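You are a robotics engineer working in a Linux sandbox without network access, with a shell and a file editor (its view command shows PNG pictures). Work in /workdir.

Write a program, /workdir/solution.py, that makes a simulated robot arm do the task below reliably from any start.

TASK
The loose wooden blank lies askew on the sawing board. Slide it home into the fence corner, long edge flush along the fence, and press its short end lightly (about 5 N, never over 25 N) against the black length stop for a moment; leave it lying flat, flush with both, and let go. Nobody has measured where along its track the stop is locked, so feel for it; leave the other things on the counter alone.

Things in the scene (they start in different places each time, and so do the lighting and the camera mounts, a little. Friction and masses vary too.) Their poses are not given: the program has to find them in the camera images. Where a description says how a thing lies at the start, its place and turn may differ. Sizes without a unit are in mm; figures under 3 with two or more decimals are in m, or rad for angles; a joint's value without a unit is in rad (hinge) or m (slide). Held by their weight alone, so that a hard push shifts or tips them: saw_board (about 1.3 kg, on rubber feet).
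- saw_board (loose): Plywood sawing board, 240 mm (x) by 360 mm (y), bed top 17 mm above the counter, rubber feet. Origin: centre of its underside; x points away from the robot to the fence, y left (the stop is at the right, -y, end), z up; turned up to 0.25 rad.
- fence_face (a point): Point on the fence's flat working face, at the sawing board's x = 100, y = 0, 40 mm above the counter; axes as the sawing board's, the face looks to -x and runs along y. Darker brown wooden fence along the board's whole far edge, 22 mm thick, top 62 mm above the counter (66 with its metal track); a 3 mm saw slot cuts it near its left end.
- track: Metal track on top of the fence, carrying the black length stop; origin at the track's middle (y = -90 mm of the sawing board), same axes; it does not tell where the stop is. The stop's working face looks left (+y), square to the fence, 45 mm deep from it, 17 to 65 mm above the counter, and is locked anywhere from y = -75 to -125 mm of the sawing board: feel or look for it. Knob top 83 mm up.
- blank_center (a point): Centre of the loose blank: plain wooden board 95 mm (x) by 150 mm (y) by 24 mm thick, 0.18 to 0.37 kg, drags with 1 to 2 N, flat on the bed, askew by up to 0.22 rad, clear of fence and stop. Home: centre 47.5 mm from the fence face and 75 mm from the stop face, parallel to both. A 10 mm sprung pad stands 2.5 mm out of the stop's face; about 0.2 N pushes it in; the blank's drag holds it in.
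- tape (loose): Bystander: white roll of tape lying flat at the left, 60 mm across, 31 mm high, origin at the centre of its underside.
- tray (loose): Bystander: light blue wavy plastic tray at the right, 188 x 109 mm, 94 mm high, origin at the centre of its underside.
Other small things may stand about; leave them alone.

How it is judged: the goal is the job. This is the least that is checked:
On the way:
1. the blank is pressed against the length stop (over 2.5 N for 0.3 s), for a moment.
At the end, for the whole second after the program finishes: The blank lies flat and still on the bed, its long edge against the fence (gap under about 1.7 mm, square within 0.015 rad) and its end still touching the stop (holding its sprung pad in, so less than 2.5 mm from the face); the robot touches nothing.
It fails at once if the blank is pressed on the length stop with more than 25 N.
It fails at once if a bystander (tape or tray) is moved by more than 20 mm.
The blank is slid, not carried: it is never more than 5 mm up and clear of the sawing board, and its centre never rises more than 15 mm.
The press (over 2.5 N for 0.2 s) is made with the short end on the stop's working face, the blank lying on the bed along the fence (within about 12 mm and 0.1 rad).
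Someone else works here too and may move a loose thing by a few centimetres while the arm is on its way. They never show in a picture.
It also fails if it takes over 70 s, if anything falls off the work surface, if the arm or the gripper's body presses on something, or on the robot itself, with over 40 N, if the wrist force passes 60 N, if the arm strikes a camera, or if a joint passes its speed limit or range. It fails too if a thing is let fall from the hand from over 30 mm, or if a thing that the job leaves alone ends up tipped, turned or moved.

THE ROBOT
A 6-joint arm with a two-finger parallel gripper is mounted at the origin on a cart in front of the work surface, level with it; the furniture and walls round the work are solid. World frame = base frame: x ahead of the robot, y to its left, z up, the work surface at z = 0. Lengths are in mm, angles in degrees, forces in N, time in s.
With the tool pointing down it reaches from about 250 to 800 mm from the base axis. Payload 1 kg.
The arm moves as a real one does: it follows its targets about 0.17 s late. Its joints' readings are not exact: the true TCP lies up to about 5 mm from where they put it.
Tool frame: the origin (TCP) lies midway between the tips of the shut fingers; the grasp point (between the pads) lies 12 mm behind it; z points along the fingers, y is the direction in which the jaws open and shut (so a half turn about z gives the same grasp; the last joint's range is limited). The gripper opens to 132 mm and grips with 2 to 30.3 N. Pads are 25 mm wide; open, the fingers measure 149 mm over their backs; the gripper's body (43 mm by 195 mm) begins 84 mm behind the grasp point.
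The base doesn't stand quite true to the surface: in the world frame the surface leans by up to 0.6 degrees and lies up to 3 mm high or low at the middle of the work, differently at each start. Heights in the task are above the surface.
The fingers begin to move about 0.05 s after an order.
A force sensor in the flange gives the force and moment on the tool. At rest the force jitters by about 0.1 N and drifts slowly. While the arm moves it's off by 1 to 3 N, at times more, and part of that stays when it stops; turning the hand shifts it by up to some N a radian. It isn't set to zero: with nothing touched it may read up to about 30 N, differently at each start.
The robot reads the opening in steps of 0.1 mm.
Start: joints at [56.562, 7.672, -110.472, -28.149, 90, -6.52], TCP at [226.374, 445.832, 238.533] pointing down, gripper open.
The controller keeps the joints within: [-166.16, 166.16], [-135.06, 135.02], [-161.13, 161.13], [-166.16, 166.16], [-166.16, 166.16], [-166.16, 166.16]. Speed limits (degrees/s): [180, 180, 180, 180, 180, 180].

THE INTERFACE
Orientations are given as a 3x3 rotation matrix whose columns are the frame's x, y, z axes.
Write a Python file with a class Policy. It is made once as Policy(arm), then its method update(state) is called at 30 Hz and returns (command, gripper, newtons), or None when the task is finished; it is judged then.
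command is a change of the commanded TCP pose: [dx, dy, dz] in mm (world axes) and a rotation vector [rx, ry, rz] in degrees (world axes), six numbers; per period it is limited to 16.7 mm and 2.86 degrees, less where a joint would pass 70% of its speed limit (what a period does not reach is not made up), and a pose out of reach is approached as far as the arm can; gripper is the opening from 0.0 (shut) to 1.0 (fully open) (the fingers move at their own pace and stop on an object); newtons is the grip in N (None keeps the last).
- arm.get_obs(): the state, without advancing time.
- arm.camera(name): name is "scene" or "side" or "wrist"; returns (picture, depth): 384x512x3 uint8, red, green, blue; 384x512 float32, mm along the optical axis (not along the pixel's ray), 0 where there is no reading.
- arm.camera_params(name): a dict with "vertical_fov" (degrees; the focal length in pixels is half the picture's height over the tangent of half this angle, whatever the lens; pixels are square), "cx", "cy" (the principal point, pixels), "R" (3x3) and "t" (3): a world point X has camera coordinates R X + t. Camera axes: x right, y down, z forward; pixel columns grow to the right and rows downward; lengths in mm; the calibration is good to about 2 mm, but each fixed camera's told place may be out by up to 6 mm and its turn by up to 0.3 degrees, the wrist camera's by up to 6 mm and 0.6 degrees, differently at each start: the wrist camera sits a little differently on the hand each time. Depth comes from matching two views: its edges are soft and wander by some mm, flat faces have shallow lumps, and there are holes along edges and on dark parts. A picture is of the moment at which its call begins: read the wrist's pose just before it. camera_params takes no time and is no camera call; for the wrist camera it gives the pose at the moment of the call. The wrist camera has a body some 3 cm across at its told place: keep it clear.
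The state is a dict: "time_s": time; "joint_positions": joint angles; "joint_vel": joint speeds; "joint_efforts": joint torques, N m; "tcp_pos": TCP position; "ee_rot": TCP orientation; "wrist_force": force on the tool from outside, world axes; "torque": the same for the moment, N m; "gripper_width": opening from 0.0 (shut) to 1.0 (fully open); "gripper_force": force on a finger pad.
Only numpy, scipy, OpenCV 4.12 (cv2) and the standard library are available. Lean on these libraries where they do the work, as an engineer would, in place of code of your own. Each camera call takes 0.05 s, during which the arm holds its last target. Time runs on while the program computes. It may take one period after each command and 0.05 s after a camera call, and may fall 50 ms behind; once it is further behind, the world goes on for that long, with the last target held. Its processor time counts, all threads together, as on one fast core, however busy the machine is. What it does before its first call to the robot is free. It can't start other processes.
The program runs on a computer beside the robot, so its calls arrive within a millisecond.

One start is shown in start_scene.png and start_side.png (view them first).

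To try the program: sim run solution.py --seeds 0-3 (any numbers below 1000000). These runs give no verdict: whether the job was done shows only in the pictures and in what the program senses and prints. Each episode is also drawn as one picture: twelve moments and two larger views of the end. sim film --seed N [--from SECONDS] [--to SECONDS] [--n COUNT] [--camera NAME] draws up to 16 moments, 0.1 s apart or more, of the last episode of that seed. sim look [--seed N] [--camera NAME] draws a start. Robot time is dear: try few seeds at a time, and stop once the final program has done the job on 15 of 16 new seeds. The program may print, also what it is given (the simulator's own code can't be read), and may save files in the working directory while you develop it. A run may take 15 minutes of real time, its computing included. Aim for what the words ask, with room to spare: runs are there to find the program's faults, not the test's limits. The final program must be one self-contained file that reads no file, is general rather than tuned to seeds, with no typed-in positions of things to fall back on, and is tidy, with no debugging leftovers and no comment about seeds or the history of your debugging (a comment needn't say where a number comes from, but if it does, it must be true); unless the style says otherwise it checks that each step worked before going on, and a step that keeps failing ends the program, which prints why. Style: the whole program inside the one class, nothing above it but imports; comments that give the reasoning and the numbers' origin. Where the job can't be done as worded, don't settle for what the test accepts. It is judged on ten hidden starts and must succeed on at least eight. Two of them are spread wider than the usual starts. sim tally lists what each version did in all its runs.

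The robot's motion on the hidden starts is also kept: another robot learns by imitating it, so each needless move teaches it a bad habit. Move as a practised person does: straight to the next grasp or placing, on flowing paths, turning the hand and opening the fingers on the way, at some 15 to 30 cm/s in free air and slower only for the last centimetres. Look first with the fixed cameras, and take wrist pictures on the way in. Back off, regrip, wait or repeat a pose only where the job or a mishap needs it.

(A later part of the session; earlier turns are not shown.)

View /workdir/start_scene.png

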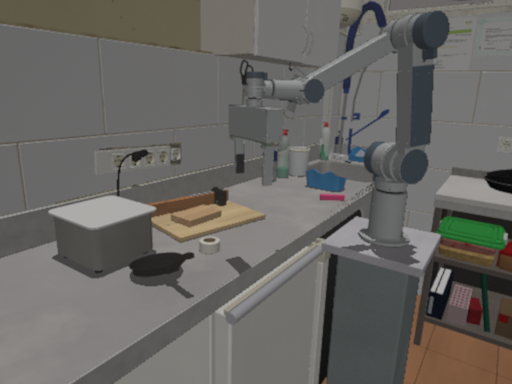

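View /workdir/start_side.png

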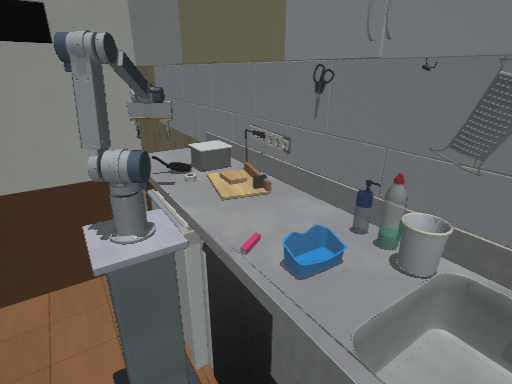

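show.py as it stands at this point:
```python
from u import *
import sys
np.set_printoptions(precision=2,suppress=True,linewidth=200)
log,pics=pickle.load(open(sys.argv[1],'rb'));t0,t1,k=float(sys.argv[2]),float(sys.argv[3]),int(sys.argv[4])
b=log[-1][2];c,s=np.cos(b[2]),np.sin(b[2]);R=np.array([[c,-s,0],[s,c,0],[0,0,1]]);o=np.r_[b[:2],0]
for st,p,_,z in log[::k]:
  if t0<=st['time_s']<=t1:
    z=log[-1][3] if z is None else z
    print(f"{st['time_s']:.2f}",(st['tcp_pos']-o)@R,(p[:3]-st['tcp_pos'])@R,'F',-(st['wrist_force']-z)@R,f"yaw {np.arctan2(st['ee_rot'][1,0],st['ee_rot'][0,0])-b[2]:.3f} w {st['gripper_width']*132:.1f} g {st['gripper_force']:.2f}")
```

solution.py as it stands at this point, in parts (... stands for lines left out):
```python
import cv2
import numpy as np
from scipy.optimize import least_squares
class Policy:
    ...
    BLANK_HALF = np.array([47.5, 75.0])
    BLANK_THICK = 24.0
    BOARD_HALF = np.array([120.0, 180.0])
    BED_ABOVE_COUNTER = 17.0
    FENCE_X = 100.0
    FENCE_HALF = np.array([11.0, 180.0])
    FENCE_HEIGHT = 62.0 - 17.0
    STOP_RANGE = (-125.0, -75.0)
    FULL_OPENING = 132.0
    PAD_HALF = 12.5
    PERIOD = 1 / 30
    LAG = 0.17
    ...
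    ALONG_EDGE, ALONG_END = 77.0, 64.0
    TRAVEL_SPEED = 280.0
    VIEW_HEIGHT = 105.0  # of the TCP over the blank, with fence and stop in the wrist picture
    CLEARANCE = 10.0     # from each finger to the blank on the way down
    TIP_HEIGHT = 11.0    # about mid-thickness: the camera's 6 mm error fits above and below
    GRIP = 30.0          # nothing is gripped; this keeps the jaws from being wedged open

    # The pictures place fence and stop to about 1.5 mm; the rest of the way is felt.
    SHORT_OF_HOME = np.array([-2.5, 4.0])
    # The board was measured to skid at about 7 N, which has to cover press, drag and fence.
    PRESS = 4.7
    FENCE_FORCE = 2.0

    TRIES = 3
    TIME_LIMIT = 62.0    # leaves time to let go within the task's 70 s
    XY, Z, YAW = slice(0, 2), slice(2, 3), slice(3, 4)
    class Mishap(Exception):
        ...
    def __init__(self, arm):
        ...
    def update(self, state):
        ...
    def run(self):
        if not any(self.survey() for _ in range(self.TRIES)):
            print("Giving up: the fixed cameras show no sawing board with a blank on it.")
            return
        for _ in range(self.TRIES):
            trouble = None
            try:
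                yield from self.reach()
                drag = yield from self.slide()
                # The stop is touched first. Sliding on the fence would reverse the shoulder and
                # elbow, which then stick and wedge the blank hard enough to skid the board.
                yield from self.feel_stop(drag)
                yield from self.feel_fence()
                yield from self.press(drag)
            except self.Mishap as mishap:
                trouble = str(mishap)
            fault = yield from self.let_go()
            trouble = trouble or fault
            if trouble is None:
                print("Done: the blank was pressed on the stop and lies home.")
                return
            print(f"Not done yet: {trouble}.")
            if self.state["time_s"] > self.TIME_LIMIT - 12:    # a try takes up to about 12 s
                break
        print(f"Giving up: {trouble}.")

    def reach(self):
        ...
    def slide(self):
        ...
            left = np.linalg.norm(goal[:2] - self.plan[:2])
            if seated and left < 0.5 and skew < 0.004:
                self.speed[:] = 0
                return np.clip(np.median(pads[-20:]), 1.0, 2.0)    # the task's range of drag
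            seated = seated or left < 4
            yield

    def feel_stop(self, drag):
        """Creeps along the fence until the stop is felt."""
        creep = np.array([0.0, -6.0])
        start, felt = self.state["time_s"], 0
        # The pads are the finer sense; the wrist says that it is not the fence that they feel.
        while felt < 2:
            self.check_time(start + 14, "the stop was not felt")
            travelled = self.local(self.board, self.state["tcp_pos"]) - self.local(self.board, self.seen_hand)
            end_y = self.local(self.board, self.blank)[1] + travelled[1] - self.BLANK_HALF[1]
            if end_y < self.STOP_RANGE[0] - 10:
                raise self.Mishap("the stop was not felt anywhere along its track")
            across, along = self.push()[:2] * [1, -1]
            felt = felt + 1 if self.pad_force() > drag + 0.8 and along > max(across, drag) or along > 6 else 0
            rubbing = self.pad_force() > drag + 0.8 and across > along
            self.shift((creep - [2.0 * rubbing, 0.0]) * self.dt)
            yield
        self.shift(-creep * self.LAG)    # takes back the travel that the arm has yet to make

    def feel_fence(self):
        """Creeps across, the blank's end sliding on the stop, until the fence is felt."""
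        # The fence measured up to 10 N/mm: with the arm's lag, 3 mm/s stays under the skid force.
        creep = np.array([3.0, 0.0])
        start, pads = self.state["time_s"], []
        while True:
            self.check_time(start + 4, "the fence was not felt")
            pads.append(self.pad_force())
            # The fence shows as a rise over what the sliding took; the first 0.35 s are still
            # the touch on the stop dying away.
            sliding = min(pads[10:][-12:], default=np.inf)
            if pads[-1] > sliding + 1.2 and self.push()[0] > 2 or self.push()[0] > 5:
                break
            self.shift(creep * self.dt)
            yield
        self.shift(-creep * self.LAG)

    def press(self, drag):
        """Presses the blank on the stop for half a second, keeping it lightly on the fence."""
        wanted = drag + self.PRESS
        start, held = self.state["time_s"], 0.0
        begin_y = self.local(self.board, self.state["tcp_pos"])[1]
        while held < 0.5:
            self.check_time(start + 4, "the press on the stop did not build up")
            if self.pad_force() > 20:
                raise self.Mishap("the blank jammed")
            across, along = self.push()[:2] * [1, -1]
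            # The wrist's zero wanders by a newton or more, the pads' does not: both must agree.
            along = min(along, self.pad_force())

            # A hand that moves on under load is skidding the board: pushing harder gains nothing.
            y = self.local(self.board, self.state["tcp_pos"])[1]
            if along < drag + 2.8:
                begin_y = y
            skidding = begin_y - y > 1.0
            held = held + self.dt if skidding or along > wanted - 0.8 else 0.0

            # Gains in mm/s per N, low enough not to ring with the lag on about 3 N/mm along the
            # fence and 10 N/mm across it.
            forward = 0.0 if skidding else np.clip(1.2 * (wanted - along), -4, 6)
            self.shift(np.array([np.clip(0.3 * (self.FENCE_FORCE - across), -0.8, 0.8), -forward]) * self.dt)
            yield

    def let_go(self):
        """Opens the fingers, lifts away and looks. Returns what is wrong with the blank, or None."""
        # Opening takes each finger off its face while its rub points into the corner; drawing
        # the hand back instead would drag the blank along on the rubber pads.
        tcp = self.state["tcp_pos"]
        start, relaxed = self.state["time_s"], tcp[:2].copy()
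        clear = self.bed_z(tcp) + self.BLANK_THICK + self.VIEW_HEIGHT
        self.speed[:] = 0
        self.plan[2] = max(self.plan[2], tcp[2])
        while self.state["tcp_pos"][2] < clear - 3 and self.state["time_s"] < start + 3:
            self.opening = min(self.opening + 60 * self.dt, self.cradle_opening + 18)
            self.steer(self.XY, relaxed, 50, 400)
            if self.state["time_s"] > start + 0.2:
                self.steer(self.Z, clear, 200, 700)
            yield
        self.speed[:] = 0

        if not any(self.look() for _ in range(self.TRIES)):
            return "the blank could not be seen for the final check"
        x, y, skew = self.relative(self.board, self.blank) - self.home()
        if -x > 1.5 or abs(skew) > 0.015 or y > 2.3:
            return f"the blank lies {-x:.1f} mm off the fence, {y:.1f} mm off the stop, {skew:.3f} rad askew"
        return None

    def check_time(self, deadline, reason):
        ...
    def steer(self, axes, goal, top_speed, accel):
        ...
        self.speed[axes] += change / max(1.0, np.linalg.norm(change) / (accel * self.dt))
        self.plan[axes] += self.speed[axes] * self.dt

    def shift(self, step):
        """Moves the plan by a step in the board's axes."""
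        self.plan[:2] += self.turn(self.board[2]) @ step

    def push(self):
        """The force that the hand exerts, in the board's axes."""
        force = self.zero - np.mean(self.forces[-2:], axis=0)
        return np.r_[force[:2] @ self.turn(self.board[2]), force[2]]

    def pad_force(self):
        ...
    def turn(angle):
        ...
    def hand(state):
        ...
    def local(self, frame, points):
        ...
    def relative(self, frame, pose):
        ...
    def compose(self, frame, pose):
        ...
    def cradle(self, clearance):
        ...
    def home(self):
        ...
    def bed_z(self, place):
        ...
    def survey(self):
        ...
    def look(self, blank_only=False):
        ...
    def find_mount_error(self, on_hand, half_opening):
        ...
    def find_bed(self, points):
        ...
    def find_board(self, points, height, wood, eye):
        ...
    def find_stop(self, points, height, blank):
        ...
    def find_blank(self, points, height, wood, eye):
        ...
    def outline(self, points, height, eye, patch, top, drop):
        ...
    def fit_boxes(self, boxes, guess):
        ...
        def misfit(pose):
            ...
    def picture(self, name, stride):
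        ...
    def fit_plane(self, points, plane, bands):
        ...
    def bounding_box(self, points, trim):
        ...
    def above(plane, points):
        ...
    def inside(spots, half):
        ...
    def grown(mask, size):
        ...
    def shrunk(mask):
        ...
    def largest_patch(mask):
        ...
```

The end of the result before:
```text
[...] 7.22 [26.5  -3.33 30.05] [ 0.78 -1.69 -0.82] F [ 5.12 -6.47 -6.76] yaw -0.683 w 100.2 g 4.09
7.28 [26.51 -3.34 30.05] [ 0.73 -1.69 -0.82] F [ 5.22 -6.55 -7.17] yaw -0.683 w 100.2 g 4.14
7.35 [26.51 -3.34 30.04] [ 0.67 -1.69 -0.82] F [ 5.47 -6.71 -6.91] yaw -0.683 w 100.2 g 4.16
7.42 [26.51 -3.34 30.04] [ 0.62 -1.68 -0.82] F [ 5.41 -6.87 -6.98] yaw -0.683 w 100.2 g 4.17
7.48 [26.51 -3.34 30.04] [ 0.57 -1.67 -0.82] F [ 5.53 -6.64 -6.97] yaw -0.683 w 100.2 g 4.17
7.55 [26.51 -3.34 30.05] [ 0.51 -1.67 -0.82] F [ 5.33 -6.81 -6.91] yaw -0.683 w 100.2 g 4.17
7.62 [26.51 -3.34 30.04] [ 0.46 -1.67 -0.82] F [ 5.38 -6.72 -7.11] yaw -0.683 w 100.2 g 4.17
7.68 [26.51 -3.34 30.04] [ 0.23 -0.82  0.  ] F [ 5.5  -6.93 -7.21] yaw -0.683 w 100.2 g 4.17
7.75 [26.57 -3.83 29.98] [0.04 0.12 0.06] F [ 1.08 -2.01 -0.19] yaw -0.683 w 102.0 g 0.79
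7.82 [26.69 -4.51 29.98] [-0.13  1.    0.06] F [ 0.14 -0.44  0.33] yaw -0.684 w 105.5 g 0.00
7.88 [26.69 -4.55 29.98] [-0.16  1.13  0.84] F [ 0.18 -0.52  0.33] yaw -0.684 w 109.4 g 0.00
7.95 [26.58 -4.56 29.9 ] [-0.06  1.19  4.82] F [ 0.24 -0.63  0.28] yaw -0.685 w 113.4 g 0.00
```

```bash
cd /workdir; python3 - <<'E'
s=open('solution.py').read()
def between(a,b,new):
    global s
    i=s.index(a); j=s.index(b,i); s=s[:i]+new+s[j:]
def rep(a,b):
    global s
    assert s.count(a)==1,(a,s.count(a)); s=s.replace(a,b)
between("    # The pictures place fence","    TRIES = 3",'''    # The pictures placed the fence to about 1 mm and the stop to 0.5 mm; the rest is felt. Little
    # is left to go along the fence: creeping, the arm's joints stick and take it off a straight line.
    SHORT_OF_HOME = np.array([-2.5, 1.2])
    # Opening the jaws takes both fingers off the blank by about a third of this, sooner and
    # more exactly than the arm can back off.
    EASE = 2.5
    # About 5 N, and with the drag of 1 to 2 N still under the 7 N at which the board was seen to skid.
    PRESS = 4.8

''')
between("                # The stop is touched first.","            except self.Mishap",'''                if self.stop_y is None:
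                    yield from self.feel_stop(drag)
                yield from self.seat_on_fence(drag)
                yield from self.press(drag)
''')
between("    def feel_stop(self, drag):","    def let_go(self):",'''    def feel_stop(self, drag):
        """Creeps along the fence until the stop is felt, for when no picture showed it."""
        creep = np.array([0.0, -7.0])
        start, begin_y = self.state["time_s"], self.local(self.board, self.plan)[1]
        while True:
            self.check_time(start + 12, "the stop was not felt")
            if begin_y - self.local(self.board, self.plan)[1] > np.ptp(self.STOP_RANGE) + 10:
                raise self.Mishap("the stop was not felt anywhere along its track")
            # The pads are the finer sense; the wrist tells the stop from a rub on the fence.
            across, along = self.push()[:2] * [1, -1]
            touching = self.pad_force() > drag + 1.2
            if touching and along > across:
                break
            self.shift((creep - [3.0 * touching, 0.0]) * self.dt)
            yield
        self.back_off(creep)

    def seat_on_fence(self, drag):
        """Creeps across until the finger on the long edge has laid the blank firmly on the fence."""
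        # The contact measured up to 10 N/mm: at this speed it stays under the board's skid force.
        creep = np.array([3.5, 0.0])
        start, widest = self.state["time_s"], self.opening + 2 * self.EASE
        while True:
            self.check_time(start + 4, "the fence was not felt")
            across, along = self.push()[:2] * [1, -1]
            if self.pad_force() > drag + 2 and across > max(along, 2) or across > 8:
                break
            # If the end is already on the stop, its friction would pass for the fence: unload it.
            if self.pad_force() > drag + 1 and along > max(across, drag + 1):
                self.opening = min(self.opening + 20 * self.dt, widest)
            self.shift(creep * self.dt)
            yield
        # Left loaded, the fence's friction would take up much of the press.
        self.back_off(creep)

    def press(self, drag):
        """Closes the last gap with the finger on the short end and presses for half a second."""
        wanted = drag + self.PRESS
        start, held = self.state["time_s"], 0.0
        loaded_at = self.local(self.board, self.state["tcp_pos"])[1]
        while held < 0.5:
            self.check_time(start + 4, "the press on the stop did not build up")
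            if self.pad_force() > 20:
                raise self.Mishap("the blank jammed")
            if self.pad_force() < 0.05:    # nothing is touched: a fresh zero for the wrist
                self.zero += 0.5 * (self.forces[-1] - self.zero)
            # The wrist's zero wanders, and the pads also count a push on the fence: take the lesser.
            along = min(-self.push()[1], self.pad_force())

            # A hand that moves on under load is skidding the board: pushing harder gains nothing.
            y = self.local(self.board, self.state["tcp_pos"])[1]
            if along < drag + 3:
                loaded_at = y
            skidding = loaded_at - y > 1.0
            held = held + self.dt if skidding or along > wanted - 0.7 else 0.0

            # 1.2 mm/s per N does not ring with the arm's lag on the 2 to 3 N/mm measured this way.
            if not skidding:
                self.shift(np.array([0.0, -np.clip(1.2 * (wanted - along), -4, 6)]) * self.dt)
            yield

''')
rep('''    def push(self):''','''    def back_off(self, creep):
        """Ends a creep on contact: takes back the travel the arm has yet to make and eases the jaws."""
        self.shift(-creep * self.LAG)
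        self.opening += self.EASE

    def push(self):''')
rep("self.cradle_opening + 18","self.cradle_opening + 20")
open('solution.py','w').write(s)
E
cat solution.py tail.py > dev.py; sim run dev.py --seeds 0-3 | grep -v ' z[0-9]* True';  python3 show.py data/r529_31.pkl 4.5 7.8 2; echo; python3 show.py data/r460_-70.pkl 4.7 7.8 2; echo;  python3 show.py data/r584_81.pkl 4.7 7.8 2; echo; python3 show.py data/r442_134.pkl 4.3 7.5 2
```

```text
seed 0: ran (9.85 s)
  peaks (forces smoothed over 0.04 s; joint_speed as a share of its limit): {'wrist_N': 6.68, 'joint_speed': 0.39}
  printed:
    Done: the blank was pressed on the stop and lies home.
    [('reach', 0.0), ('slide', 3.4), ('seat_on_fence', 4.73), ('press', 5.8), ('let_go', 7.23), (None, 8.5)] mount [-3.748  2.444  0.   ] end [0.658 0.231 0.002]
    /workdir/data/r460_-70.pkl
seed 1: ran (10.57 s)
  peaks (forces smoothed over 0.04 s; joint_speed as a share of its limit): {'wrist_N': 5.54, 'joint_speed': 0.38}
  printed:
    Done: the blank was pressed on the stop and lies home.
    [('reach', 0.0), ('slide', 3.13), ('seat_on_fence', 4.82), ('press', 5.82), ('let_go', 7.95), (None, 9.22)] mount [-2.8   -3.505  0.   ] end [ 0.533  0.42  -0.004]
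    /workdir/data/r584_81.pkl
seed 2: ran (10.45 s)
  peaks (forces smoothed over 0.04 s; joint_speed as a share of its limit): {'wrist_N': 7.4, 'joint_speed': 0.42}
  printed:
    Done: the blank was pressed on the stop and lies home.
    [('reach', 0.0), ('slide', 3.33), ('seat_on_fence', 4.63), ('press', 6.07), ('let_go', 7.83), (None, 9.1)] mount [-5.116  1.335  0.   ] end [ 0.651  0.202 -0.006]
    /workdir/data/r529_31.pkl
seed 3: ran (9.47 s)
  peaks (forces smoothed over 0.04 s; joint_speed as a share of its limit): {'wrist_N': 7.85, 'joint_speed': 0.39}
  printed:
    Done: the blank was pressed on the stop and lies home.
    [('reach', 0.0), ('slide', 2.7), ('seat_on_fence', 4.32), ('press', 5.35), ('let_go', 6.85), (None, 8.12)] mount [-0.279  0.685  0.   ] end [ 0.681  0.406 -0.   ]
    /workdir/data/r442_134.pkl
seed 0 drawn, picture: /workdir/pics/film_23_0.png
seed 1 drawn, picture: /workdir/pics/film_23_1.png
seed 2 drawn, picture: /workdir/pics/film_23_2.png
seed 3 drawn, picture: /workdir/pics/film_23_3.png
4 run
4.50 [15.28 40.13 30.57] [  7.57 -13.58  -0.94] F [ 1.86 -2.54 -0.48] yaw -0.682 w 100.1 g 0.44
4.57 [18.19 35.34 30.57] [  5.5  -10.19  -0.96] F [-0.25 -1.71 -0.11] yaw -0.682 w 100.1 g 0.38
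4.63 [20.74 31.11 30.57] [ 3.29 -6.34 -0.96] F [ 0.06 -0.65 -0.04] yaw -0.683 w 100.1 g 0.36
4.70 [22.46 28.17 30.54] [ 1.81 -3.41 -0.93] F [-0.29  0.09 -0.15] yaw -0.684 w 100.1 g 0.36
4.77 [23.41 26.58 30.52] [ 1.09 -1.81 -0.91] F [-0.28 -1.17  0.63] yaw -0.684 w 100.1 g 0.39
4.83 [23.9  25.93 30.5 ] [ 0.83 -1.16 -0.89] F [-0.27 -1.28  0.28] yaw -0.683 w 100.1 g 0.43
4.90 [24.18 25.73 30.48] [ 0.78 -0.97 -0.87] F [ 0.16 -0.83  0.25] yaw -0.683 w 100.1 g 0.46
4.97 [24.42 25.66 30.46] [ 0.78 -0.89 -0.85] F [ 0.27 -0.56  0.04] yaw -0.682 w 100.1 g 0.49
5.03 [24.69 25.61 30.46] [ 0.74 -0.84 -0.85] F [ 0.7  -0.86  0.62] yaw -0.682 w 100.1 g 0.49
5.10 [24.98 25.56 30.47] [ 0.69 -0.79 -0.86] F [ 0.14 -0.52  0.53] yaw -0.682 w 100.1 g 0.48
5.17 [25.26 25.51 30.48] [ 0.64 -0.75 -0.87] F [ 0.37 -0.4   0.39] yaw -0.682 w 100.1 g 0.47
5.23 [25.53 25.47 30.49] [ 0.6  -0.7  -0.88] F [ 0.59 -0.45  0.12] yaw -0.682 w 100.1 g 0.47
5.30 [25.79 25.44 30.49] [ 0.58 -0.67 -0.88] F [ 0.79 -0.58  0.31] yaw -0.683 w 100.1 g 0.47
5.37 [26.04 25.41 30.49] [ 0.56 -0.64 -0.88] F [ 1.11 -0.55  0.12] yaw -0.683 w 100.1 g 0.46
5.43 [26.29 25.38 30.5 ] [ 0.54 -0.62 -0.89] F [ 1.19 -0.62 -0.26] yaw -0.683 w 100.1 g 0.46
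5.50 [26.54 25.36 30.5 ] [ 0.53 -0.59 -0.89] F [ 1.39 -0.2   0.01] yaw -0.683 w 100.1 g 0.45
5.57 [26.78 25.35 30.51] [ 0.52 -0.58 -0.9 ] F [ 1.27 -0.42 -0.07] yaw -0.683 w 100.1 g 0.45
5.63 [27.02 25.35 30.51] [ 0.51 -0.58 -0.9 ] F [ 1.41 -0.24 -0.08] yaw -0.683 w 100.1 g 0.45
5.70 [27.26 25.35 30.51] [ 0.5  -0.58 -0.91] F [ 1.   -0.23 -0.32] yaw -0.683 w 100.1 g 0.44
5.77 [27.5  25.35 30.52] [ 0.5  -0.58 -0.91] F [ 1.04  0.17 -0.41] yaw -0.683 w 100.1 g 0.44
5.83 [27.74 25.34 30.52] [ 0.49 -0.57 -0.91] F [ 1.17 -0.04 -0.52] yaw -0.683 w 100.1 g 0.44
5.90 [27.94 25.33 30.5 ] [ 0.53 -0.56 -0.89] F [ 1.76 -0.34 -0.5 ] yaw -0.683 w 100.1 g 0.63
5.97 [28.07 25.36 30.45] [ 0.63 -0.59 -0.84] F [ 2.21 -0.49 -0.81] yaw -0.683 w 100.1 g 0.82
6.03 [28.18 25.39 30.39] [ 0.76 -0.61 -0.78] F [ 3.23 -0.71 -1.51] yaw -0.683 w 100.1 g 1.31
6.10 [28.25 25.4  30.32] [ 0.09 -1.03 -0.71] F [ 4.27 -0.63 -2.33] yaw -0.683 w 100.1 g 1.92
6.17 [28.53 25.46 30.42] [-0.19 -1.46 -0.81] F [ 1.19 -1.04 -0.17] yaw -0.682 w 101.7 g 0.54
6.23 [28.69 25.31 30.5 ] [-0.35 -1.71 -0.89] F [ 0.7  -0.93 -0.29] yaw -0.682 w 102.4 g 0.39
6.30 [28.79 25.   30.5 ] [-0.45 -1.79 -0.89] F [ 0.32 -0.83 -0.01] yaw -0.682 w 102.5 g 0.50
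6.37 [28.87 24.69 30.49] [-0.53 -1.86 -0.88] F [ 1.09 -1.38 -0.09] yaw -0.683 w 102.6 g 0.75
6.43 [28.94 24.39 30.47] [-0.6  -1.92 -0.86] F [ 1.74 -1.47 -0.32] yaw -0.683 w 102.6 g 1.06
6.50 [29.   24.1  30.45] [-0.66 -1.96 -0.84] F [ 3.12 -1.41 -0.12] yaw -0.683 w 102.6 g 1.46
6.57 [29.06 23.82 30.43] [-0.72 -2.01 -0.82] F [ 3.95 -2.05 -0.62] yaw -0.683 w 102.6 g 1.91
6.63 [29.11 23.61 30.42] [-0.77 -2.08 -0.81] F [ 5.32 -3.31 -0.98] yaw -0.683 w 102.6 g 2.44
6.70 [29.09 23.56 30.41] [-0.75 -2.2  -0.8 ] F [ 4.64 -4.04 -1.52] yaw -0.682 w 102.6 g 2.28
6.77 [29.08 23.5  30.4 ] [-0.73 -2.26 -0.79] F [ 4.36 -4.37 -1.46] yaw -0.682 w 102.6 g 2.29
6.83 [29.06 23.33 30.35] [-0.72 -2.21 -0.75] F [ 4.39 -4.41 -1.73] yaw -0.682 w 102.6 g 2.21
6.90 [29.05 23.13 30.31] [-0.71 -2.13 -0.7 ] F [ 4.24 -4.32 -1.4 ] yaw -0.682 w 102.6 g 2.12
6.97 [29.05 22.96 30.28] [-0.71 -2.08 -0.67] F [ 4.14 -4.42 -1.31] yaw -0.682 w 102.6 g 2.11
7.03 [29.05 22.8  30.24] [-0.7  -2.06 -0.64] F [ 4.29 -4.05 -1.35] yaw -0.682 w 102.6 g 2.04
7.10 [29.05 22.68 30.22] [-0.71 -2.08 -0.61] F [ 4.49 -4.41 -1.39] yaw -0.682 w 102.6 g 2.17
7.17 [29.05 22.62 30.21] [-0.71 -2.13 -0.6 ] F [ 4.32 -4.68 -1.52] yaw -0.682 w 102.6 g 2.33
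7.23 [29.05 22.61 30.21] [-0.7 -2.2 -0.6] F [ 4.55 -4.73 -1.89] yaw -0.682 w 102.6 g 2.39
7.30 [29.05 22.55 30.2 ] [-0.71 -2.22 -0.59] F [ 4.62 -5.13 -1.92] yaw -0.681 w 102.6 g 2.59
7.37 [29.05 22.54 30.2 ] [-0.7  -2.26 -0.59] F [ 4.84 -5.37 -2.08] yaw -0.681 w 102.6 g 2.61
7.43 [29.04 22.53 30.2 ] [-0.7  -2.29 -0.59] F [ 4.64 -5.09 -2.11] yaw -0.681 w 102.6 g 2.72
7.50 [29.05 22.49 30.19] [-0.7  -2.29 -0.58] F [ 4.88 -5.6  -2.13] yaw -0.681 w 102.6 g 2.84
7.57 [29.04 22.49 30.19] [-0.7  -2.3  -0.58] F [ 4.95 -5.79 -2.15] yaw -0.681 w 102.6 g 2.86
7.63 [29.04 22.49 30.19] [-0.7  -2.31 -0.58] F [ 4.84 -5.56 -2.02] yaw -0.681 w 102.6 g 2.84
7.70 [29.04 22.49 30.19] [-0.7  -2.31 -0.58] F [ 4.87 -5.9  -2.1 ] yaw -0.681 w 102.6 g 2.87
7.77 [29.04 22.49 30.19] [-0.7  -2.31 -0.58] F [ 4.81 -5.76 -2.11] yaw -0.681 w 102.6 g 2.87

4.70 [21.36 42.41 34.95] [ 3.55 -7.35 -1.13] F [ 1.22 -0.53 -1.63] yaw -0.699 w 100.1 g 0.71
4.77 [23.25 39.15 34.9 ] [ 2.01 -4.28 -1.09] F [ 1.24  0.02 -0.9 ] yaw -0.700 w 100.1 g 0.74
4.83 [24.3  37.23 34.84] [ 1.19 -2.35 -1.03] F [ 1.13 -0.71 -0.98] yaw -0.699 w 100.1 g 0.77
4.90 [24.84 36.3  34.77] [ 0.88 -1.42 -0.97] F [ 1.37 -0.84 -1.06] yaw -0.699 w 100.1 g 0.81
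4.97 [25.15 35.94 34.71] [ 0.81 -1.06 -0.91] F [ 1.86 -0.93 -1.13] yaw -0.699 w 100.1 g 0.86
5.03 [25.36 35.8  34.65] [ 0.83 -0.92 -0.85] F [ 2.06 -0.57 -1.06] yaw -0.698 w 100.1 g 0.87
5.10 [25.59 35.72 34.61] [ 0.83 -0.84 -0.81] F [ 2.34 -0.27 -1.  ] yaw -0.698 w 100.1 g 0.86
5.17 [25.87 35.66 34.61] [ 0.79 -0.78 -0.81] F [ 2.45  0.52 -1.23] yaw -0.698 w 100.1 g 0.84
5.23 [26.16 35.59 34.62] [ 0.73 -0.71 -0.82] F [ 2.24  0.27 -1.5 ] yaw -0.698 w 100.1 g 0.82
5.30 [26.44 35.55 34.63] [ 0.68 -0.66 -0.83] F [ 2.07  0.02 -0.98] yaw -0.698 w 100.1 g 0.81
5.37 [26.71 35.51 34.64] [ 0.65 -0.62 -0.83] F [ 2.17  0.01 -1.17] yaw -0.698 w 100.1 g 0.80
5.43 [26.97 35.48 34.64] [ 0.62 -0.6  -0.84] F [ 2.18  0.26 -0.89] yaw -0.698 w 100.1 g 0.78
5.50 [27.22 35.46 34.65] [ 0.6  -0.57 -0.84] F [ 2.29  0.45 -0.7 ] yaw -0.698 w 100.1 g 0.77
5.57 [27.47 35.45 34.66] [ 0.59 -0.56 -0.85] F [ 2.1   0.58 -0.84] yaw -0.698 w 100.1 g 0.75
5.63 [27.72 35.44 34.66] [ 0.57 -0.55 -0.86] F [ 2.35  0.34 -0.72] yaw -0.698 w 100.1 g 0.74
5.70 [27.91 35.43 34.64] [ 0.61 -0.54 -0.83] F [ 2.91  0.33 -1.09] yaw -0.698 w 100.1 g 1.06
5.77 [27.98 35.43 34.57] [ 0.78 -0.54 -0.76] F [ 3.57  0.31 -1.97] yaw -0.698 w 100.1 g 1.48
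5.83 [28.06 35.42 34.51] [ 0.11 -0.93 -0.71] F [ 4.89 -0.01 -2.95] yaw -0.698 w 100.1 g 2.08
5.90 [28.28 35.44 34.52] [-0.12 -1.36 -0.72] F [1.24 0.05 0.25] yaw -0.698 w 101.7 g 0.37
5.97 [28.43 35.36 34.57] [-0.26 -1.67 -0.76] F [0.86 0.34 0.15] yaw -0.698 w 102.4 g 0.22
6.03 [28.48 35.01 34.56] [-0.31 -1.72 -0.76] F [ 1.02 -0.25  0.49] yaw -0.698 w 102.5 g 0.21
6.10 [28.54 34.61 34.56] [-0.37 -1.72 -0.75] F [ 1.39 -0.95  0.66] yaw -0.698 w 102.6 g 0.30
6.17 [28.59 34.27 34.55] [-0.41 -1.78 -0.74] F [ 1.84 -1.17  0.48] yaw -0.698 w 102.6 g 0.62
6.23 [28.62 33.95 34.54] [-0.45 -1.84 -0.73] F [ 1.94 -1.01  0.5 ] yaw -0.698 w 102.6 g 0.76
6.30 [28.67 33.6  34.53] [-0.49 -1.88 -0.72] F [ 2.44 -1.39  0.51] yaw -0.698 w 102.6 g 0.93
6.37 [28.72 33.22 34.52] [-0.54 -1.86 -0.71] F [ 2.61 -1.71  0.27] yaw -0.698 w 102.6 g 1.13
6.43 [28.76 32.85 34.5 ] [-0.58 -1.83 -0.7 ] F [ 3.2  -1.77 -0.07] yaw -0.698 w 102.6 g 1.37
6.50 [28.81 32.53 34.5 ] [-0.62 -1.81 -0.69] F [ 4.11 -3.16 -0.39] yaw -0.698 w 102.6 g 1.84
6.57 [28.81 32.47 34.5 ] [-0.62 -1.95 -0.69] F [ 4.22 -3.88 -0.38] yaw -0.698 w 102.6 g 2.04
6.63 [28.77 32.37 34.49] [-0.58 -2.   -0.68] F [ 3.83 -4.67 -0.64] yaw -0.697 w 102.6 g 2.25
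6.70 [28.77 32.32 34.48] [-0.58 -2.03 -0.67] F [ 3.76 -5.27 -0.66] yaw -0.697 w 102.6 g 2.55
6.77 [28.76 32.28 34.47] [-0.58 -2.05 -0.67] F [ 3.92 -5.41 -0.6 ] yaw -0.697 w 102.6 g 2.74
6.83 [28.76 32.26 34.46] [-0.57 -2.06 -0.66] F [ 4.27 -5.83 -0.74] yaw -0.697 w 102.6 g 2.83
6.90 [28.75 32.24 34.46] [-0.57 -2.05 -0.65] F [ 4.15 -5.82 -0.95] yaw -0.697 w 102.6 g 2.94
6.97 [28.75 32.22 34.46] [-0.57 -2.03 -0.65] F [ 4.2  -6.01 -0.65] yaw -0.697 w 102.6 g 3.03
7.03 [28.75 32.23 34.46] [-0.57 -2.03 -0.66] F [ 3.89 -5.78 -0.62] yaw -0.696 w 102.6 g 2.99
7.10 [28.75 32.23 34.46] [-0.57 -2.03 -0.66] F [ 4.14 -6.23 -0.69] yaw -0.696 w 102.6 g 3.02
7.17 [28.75 32.22 34.46] [-0.57 -2.03 -0.66] F [ 4.1  -6.14 -0.77] yaw -0.696 w 102.6 g 3.02
7.23 [28.75 32.22 34.46] [-0.45 -1.6   0.  ] F [ 4.06 -6.16 -0.76] yaw -0.696 w 102.6 g 3.02
7.30 [28.76 32.08 34.45] [-0.21 -0.57  0.01] F [ 3.31 -2.2   0.5 ] yaw -0.696 w 103.3 g 1.19
7.37 [28.99 31.33 34.55] [-0.33  0.58 -0.09] F [0.91 0.07 0.56] yaw -0.697 w 106.2 g 0.01
7.43 [29.02 31.16 34.56] [-0.31  0.93 -0.11] F [0.59 0.07 0.44] yaw -0.697 w 109.9 g 0.00
7.50 [29.03 31.15 34.57] [-0.29  1.01  2.23] F [0.31 0.17 0.35] yaw -0.698 w 113.9 g 0.00
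7.57 [29.01 31.15 34.57] [-0.27  1.04  7.68] F [ 0.27 -0.15  0.51] yaw -0.699 w 117.7 g 0.00
7.63 [28.55 31.12 35.21] [ 0.2   1.09 15.6 ] F [ 0.44 -0.32  1.25] yaw -0.700 w 119.6 g 0.00
7.70 [28.11 31.1  38.21] [ 0.64  1.12 24.29] F [ 0.37 -0.33  1.76] yaw -0.700 w 120.0 g 0.00
7.77 [27.79 31.09 44.19] [ 0.96  1.13 31.65] F [ 0.38 -0.34  1.31] yaw -0.701 w 120.1 g 0.00

4.75 [21.31 20.31 31.56] [ 3.71 -8.95 -1.08] F [-0.37 -1.08 -0.98] yaw -0.700 w 100.1 g 0.62
4.82 [23.34 16.28 31.53] [ 2.   -5.31 -1.05] F [-0.31 -0.84 -0.61] yaw -0.700 w 100.1 g 0.62
4.88 [24.53 13.74 31.48] [ 1.04 -2.77 -1.01] F [ 0.06 -0.27 -1.31] yaw -0.700 w 100.1 g 0.66
4.95 [25.16 12.47 31.45] [ 0.64 -1.5  -0.98] F [ 0.6  -0.18 -0.84] yaw -0.700 w 100.1 g 0.69
5.02 [25.51 11.98 31.42] [ 0.53 -1.01 -0.94] F [ 0.74 -0.38 -1.35] yaw -0.700 w 100.1 g 0.75
5.08 [25.76 11.81 31.37] [ 0.51 -0.84 -0.9 ] F [ 1.08 -0.75 -1.23] yaw -0.699 w 100.1 g 0.76
5.15 [26.   11.72 31.34] [ 0.5  -0.74 -0.87] F [ 0.86 -0.49 -1.71] yaw -0.699 w 100.1 g 0.75
5.22 [26.28 11.64 31.34] [ 0.46 -0.66 -0.86] F [ 0.8  -0.73 -1.6 ] yaw -0.699 w 100.1 g 0.73
5.28 [26.56 11.57 31.34] [ 0.41 -0.59 -0.87] F [ 0.91 -0.78 -1.19] yaw -0.699 w 100.1 g 0.72
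5.35 [26.83 11.51 31.34] [ 0.38 -0.53 -0.87] F [ 0.98 -0.5  -1.4 ] yaw -0.699 w 100.1 g 0.71
5.42 [27.09 11.47 31.34] [ 0.35 -0.48 -0.87] F [ 0.85 -0.4  -1.44] yaw -0.699 w 100.1 g 0.71
5.48 [27.34 11.43 31.34] [ 0.34 -0.45 -0.87] F [ 1.13 -0.56 -1.4 ] yaw -0.699 w 100.1 g 0.70
5.55 [27.58 11.39 31.35] [ 0.32 -0.4  -0.88] F [ 0.97 -0.37 -1.42] yaw -0.699 w 100.1 g 0.70
5.62 [27.82 11.35 31.35] [ 0.31 -0.37 -0.88] F [ 1.43 -0.53 -1.31] yaw -0.699 w 100.1 g 0.69
5.68 [28.06 11.31 31.35] [ 0.31 -0.33 -0.88] F [ 1.6  -0.47 -1.32] yaw -0.699 w 100.1 g 0.79
5.75 [28.17 11.25 31.29] [ 0.43 -0.27 -0.81] F [ 2.57 -0.81 -2.23] yaw -0.699 w 100.1 g 1.24
5.82 [28.26 11.23 31.23] [-0.13 -0.45 -0.76] F [ 4.02 -0.82 -3.12] yaw -0.699 w 100.1 g 1.87
5.88 [28.39 11.25 31.18] [-0.26 -0.86 -0.7 ] F [ 1.57 -1.38 -0.5 ] yaw -0.699 w 100.8 g 0.63
5.95 [28.56 11.19 31.16] [-0.43 -1.2  -0.68] F [ 0.83 -0.65  0.02] yaw -0.699 w 102.2 g 0.06
6.02 [28.6  11.17 31.17] [-0.47 -1.58 -0.7 ] F [ 0.1  -0.12  0.01] yaw -0.699 w 102.5 g 0.01
6.08 [28.58 10.93 31.17] [-0.45 -1.74 -0.7 ] F [-0.13  0.06 -0.12] yaw -0.699 w 102.6 g 0.00
6.15 [28.56 10.49 31.17] [-0.42 -1.7  -0.7 ] F [ 0.08 -0.1   0.12] yaw -0.699 w 102.6 g 0.00
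6.22 [28.53 10.12 31.17] [-0.39 -1.73 -0.69] F [ 0.18 -0.91  0.03] yaw -0.699 w 102.6 g 0.37
6.28 [28.51  9.8  31.17] [-0.37 -1.81 -0.7 ] F [ 0.33 -1.09  0.57] yaw -0.699 w 102.6 g 0.39
6.35 [28.49  9.42 31.17] [-0.35 -1.83 -0.7 ] F [ 0.54 -0.91  0.68] yaw -0.699 w 102.6 g 0.40
6.42 [28.46  8.98 31.17] [-0.31 -1.79 -0.69] F [ 0.29 -1.11  0.26] yaw -0.699 w 102.6 g 0.41
6.48 [28.43  8.55 31.17] [-0.28 -1.75 -0.69] F [-0.35 -0.95  0.7 ] yaw -0.699 w 102.6 g 0.56
6.55 [28.4   8.34 31.15] [-0.26 -1.88 -0.68] F [-0.54 -2.81  0.39] yaw -0.699 w 102.6 g 1.33
6.62 [28.4   8.28 31.15] [-0.25 -2.07 -0.67] F [-0.4  -3.17  0.48] yaw -0.698 w 102.6 g 1.55
6.68 [28.39  8.21 31.13] [-0.24 -2.18 -0.66] F [-0.25 -3.99  0.52] yaw -0.698 w 102.6 g 1.97
6.75 [28.38  8.13 31.12] [-0.23 -2.23 -0.65] F [-0.34 -4.92  0.41] yaw -0.698 w 102.6 g 2.40
6.82 [28.37  8.07 31.11] [-0.22 -2.23 -0.64] F [-0.37 -5.72  0.61] yaw -0.697 w 102.6 g 2.78
6.88 [28.37  7.98 31.12] [-0.22 -2.19 -0.64] F [-0.54 -5.31  0.67] yaw -0.697 w 102.6 g 2.53
6.95 [28.36  7.79 31.12] [-0.21 -2.07 -0.65] F [-0.74 -5.33  0.61] yaw -0.698 w 102.6 g 2.55
7.02 [28.36  7.65 31.12] [-0.2  -2.   -0.65] F [-1.2  -5.02  0.41] yaw -0.698 w 102.6 g 2.55
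7.08 [28.35  7.57 31.12] [-0.2  -2.   -0.65] F [-1.06 -4.92  0.38] yaw -0.698 w 102.6 g 2.56
7.15 [28.35  7.5  31.12] [-0.19 -2.01 -0.65] F [-1.03 -4.99  0.49] yaw -0.698 w 102.6 g 2.56
7.22 [28.34  7.42 31.12] [-0.19 -2.01 -0.65] F [-1.06 -5.16  0.53] yaw -0.698 w 102.6 g 2.56
7.28 [28.34  7.34 31.12] [-0.19 -2.02 -0.65] F [-1.02 -4.83  0.66] yaw -0.698 w 102.6 g 2.56
7.35 [28.33  7.26 31.12] [-0.18 -2.04 -0.65] F [-0.69 -4.72  0.59] yaw -0.698 w 102.6 g 2.56
7.42 [28.33  7.19 31.12] [-0.17 -2.05 -0.65] F [-0.63 -4.79  0.61] yaw -0.698 w 102.6 g 2.56
7.48 [28.32  7.1  31.13] [-0.17 -1.96 -0.65] F [-0.67 -5.04  0.51] yaw -0.698 w 102.6 g 2.55
7.55 [28.32  7.01 31.12] [-0.16 -1.88 -0.65] F [-0.64 -4.89  0.56] yaw -0.698 w 102.6 g 2.55
7.62 [28.31  6.95 31.12] [-0.16 -1.82 -0.65] F [-0.58 -5.17  0.68] yaw -0.698 w 102.6 g 2.54
7.68 [28.31  6.92 31.12] [-0.16 -1.79 -0.65] F [-0.79 -4.76  0.41] yaw -0.698 w 102.6 g 2.55
7.75 [28.31  6.91 31.12] [-0.16 -1.78 -0.65] F [-0.81 -4.72  0.38] yaw -0.698 w 102.6 g 2.55

4.35 [21.86  5.16 30.23] [ 3.43 -7.12 -1.04] F [ 1.98 -0.82 -1.99] yaw -0.684 w 100.1 g 1.17
4.42 [23.73  1.91 30.23] [ 1.79 -3.87 -1.04] F [ 1.76 -1.71 -2.68] yaw -0.685 w 100.1 g 1.17
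4.48 [24.81  0.04 30.2 ] [ 0.94 -1.99 -1.01] F [ 1.68 -1.75 -3.25] yaw -0.685 w 100.1 g 1.21
4.55 [25.31 -0.77 30.14] [ 0.68 -1.19 -0.95] F [ 1.96 -1.58 -3.01] yaw -0.685 w 100.1 g 1.27
4.62 [25.56 -1.04 30.07] [ 0.67 -0.92 -0.88] F [ 2.24 -1.49 -3.17] yaw -0.684 w 100.1 g 1.34
4.68 [25.71 -1.14 29.99] [ 0.74 -0.82 -0.8 ] F [ 2.59 -1.56 -3.09] yaw -0.684 w 100.1 g 1.38
4.75 [25.91 -1.21 29.95] [ 0.78 -0.74 -0.75] F [ 2.79 -1.27 -3.26] yaw -0.684 w 100.1 g 1.40
4.82 [26.19 -1.31 29.94] [ 0.74 -0.64 -0.75] F [ 3.13 -1.74 -3.34] yaw -0.684 w 100.1 g 1.38
4.88 [26.49 -1.4  29.95] [ 0.66 -0.55 -0.76] F [ 3.09 -1.38 -3.2 ] yaw -0.684 w 100.1 g 1.34
4.95 [26.79 -1.47 29.96] [ 0.6  -0.48 -0.77] F [ 3.42 -1.16 -2.84] yaw -0.684 w 100.1 g 1.31
5.02 [27.06 -1.52 29.97] [ 0.56 -0.43 -0.78] F [ 3.09 -0.94 -2.34] yaw -0.684 w 100.1 g 1.29
5.08 [27.33 -1.56 29.98] [ 0.52 -0.39 -0.79] F [ 2.5  -0.52 -2.34] yaw -0.684 w 100.1 g 1.26
5.15 [27.59 -1.58 29.99] [ 0.5  -0.37 -0.8 ] F [ 2.48 -0.62 -1.99] yaw -0.684 w 100.1 g 1.23
5.22 [27.85 -1.59 30.  ] [ 0.47 -0.36 -0.81] F [ 2.63 -0.69 -1.6 ] yaw -0.684 w 100.1 g 1.21
5.28 [27.95 -1.6  29.94] [ 0.61 -0.35 -0.74] F [ 3.64 -0.82 -2.53] yaw -0.684 w 100.1 g 1.74
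5.35 [28.03 -1.6  29.89] [ 0.05 -0.55 -0.69] F [ 4.42 -0.58 -3.57] yaw -0.684 w 100.1 g 2.13
5.42 [28.18 -1.56 29.85] [-0.09 -0.99 -0.66] F [ 2.05 -2.04 -0.27] yaw -0.684 w 100.8 g 0.86
5.48 [28.42 -1.55 29.88] [-0.34 -1.4  -0.69] F [ 1.08 -1.08  0.28] yaw -0.684 w 102.2 g 0.40
5.55 [28.49 -1.8  29.88] [-0.41 -1.55 -0.68] F [ 0.65 -0.95  0.64] yaw -0.684 w 102.5 g 0.32
5.62 [28.58 -2.17 29.87] [-0.49 -1.58 -0.68] F [ 0.75 -1.3   0.71] yaw -0.684 w 102.6 g 0.44
5.68 [28.64 -2.5  29.86] [-0.55 -1.65 -0.67] F [ 1.37 -1.89  0.31] yaw -0.684 w 102.6 g 0.72
5.75 [28.69 -2.82 29.84] [-0.6  -1.73 -0.65] F [ 1.47 -2.13 -0.16] yaw -0.684 w 102.6 g 0.94
5.82 [28.75 -3.14 29.83] [-0.66 -1.78 -0.64] F [ 1.74 -2.16 -0.33] yaw -0.684 w 102.6 g 1.24
5.88 [28.81 -3.48 29.82] [-0.72 -1.8  -0.62] F [ 2.95 -2.67 -0.04] yaw -0.684 w 102.6 g 1.59
5.95 [28.85 -3.72 29.8 ] [-0.76 -1.88 -0.61] F [ 3.64 -2.86 -0.59] yaw -0.684 w 102.6 g 1.99
6.02 [28.88 -3.87 29.81] [-0.79 -1.99 -0.62] F [ 4.26 -4.35 -1.06] yaw -0.684 w 102.6 g 2.28
6.08 [28.84 -3.95 29.8 ] [-0.75 -2.1  -0.61] F [ 3.87 -5.02 -0.87] yaw -0.684 w 102.6 g 2.29
6.15 [28.83 -4.03 29.78] [-0.74 -2.16 -0.59] F [ 3.82 -5.81 -1.11] yaw -0.683 w 102.6 g 2.58
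6.22 [28.83 -4.08 29.77] [-0.73 -2.22 -0.58] F [ 4.05 -6.   -1.46] yaw -0.683 w 102.6 g 2.81
6.28 [28.82 -4.12 29.77] [-0.72 -2.25 -0.58] F [ 3.54 -6.39 -1.46] yaw -0.683 w 102.6 g 2.97
6.35 [28.82 -4.16 29.76] [-0.72 -2.27 -0.57] F [ 3.61 -6.93 -1.26] yaw -0.683 w 102.6 g 3.14
6.42 [28.81 -4.17 29.76] [-0.72 -2.29 -0.57] F [ 3.54 -6.92 -1.35] yaw -0.683 w 102.6 g 3.22
6.48 [28.81 -4.19 29.76] [-0.72 -2.29 -0.57] F [ 3.68 -7.07 -1.69] yaw -0.682 w 102.6 g 3.27
6.55 [28.81 -4.2  29.76] [-0.71 -2.3  -0.57] F [ 3.61 -7.15 -1.53] yaw -0.682 w 102.6 g 3.30
6.62 [28.81 -4.2  29.76] [-0.71 -2.31 -0.57] F [ 3.53 -7.33 -1.89] yaw -0.682 w 102.6 g 3.32
6.68 [28.8  -4.2  29.75] [-0.71 -2.32 -0.56] F [ 3.76 -7.48 -1.86] yaw -0.682 w 102.6 g 3.34
6.75 [28.81 -4.2  29.76] [-0.71 -2.33 -0.56] F [ 3.53 -7.57 -1.86] yaw -0.682 w 102.6 g 3.34
6.82 [28.81 -4.2  29.76] [-0.71 -2.34 -0.57] F [ 3.63 -7.36 -2.08] yaw -0.682 w 102.6 g 3.35
6.88 [28.8  -4.22 29.75] [-0.38 -1.26  0.  ] F [ 3.58 -7.34 -1.72] yaw -0.682 w 102.6 g 3.44
6.95 [28.98 -4.77 29.8 ] [-0.35 -0.   -0.04] F [ 1.11 -1.51  0.37] yaw -0.682 w 104.5 g 0.56
7.02 [29.12 -5.43 29.82] [-0.39  0.97 -0.06] F [ 0.24 -0.04 -0.32] yaw -0.682 w 108.0 g 0.00
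7.08 [29.11 -5.44 29.81] [-0.34  1.11  0.72] F [ 0.33  0.02 -0.19] yaw -0.683 w 111.9 g 0.00
7.15 [29.12 -5.44 29.81] [-0.33  1.18  4.61] F [0.16 0.11 0.11] yaw -0.685 w 115.9 g 0.00
7.22 [28.92 -5.47 29.94] [-0.12  1.23 11.5 ] F [-0.21  0.09  0.59] yaw -0.686 w 118.9 g 0.00
7.28 [28.36 -5.53 31.55] [ 0.44  1.31 20.01] F [0.2  0.71 0.92] yaw -0.686 w 119.8 g 0.00
7.35 [28.14 -5.56 36.08] [ 0.66  1.34 28.38] F [0.57 0.15 1.35] yaw -0.687 w 120.1 g 0.00
7.42 [27.91 -5.59 43.53] [ 0.9   1.37 34.28] F [ 0.39 -0.11  1.59] yaw -0.687 w 120.1 g 0.00
7.48 [27.44 -5.64 53.29] [ 1.37  1.43 37.86] F [0.08 0.03 1.53] yaw -0.687 w 120.1 g 0.00
```

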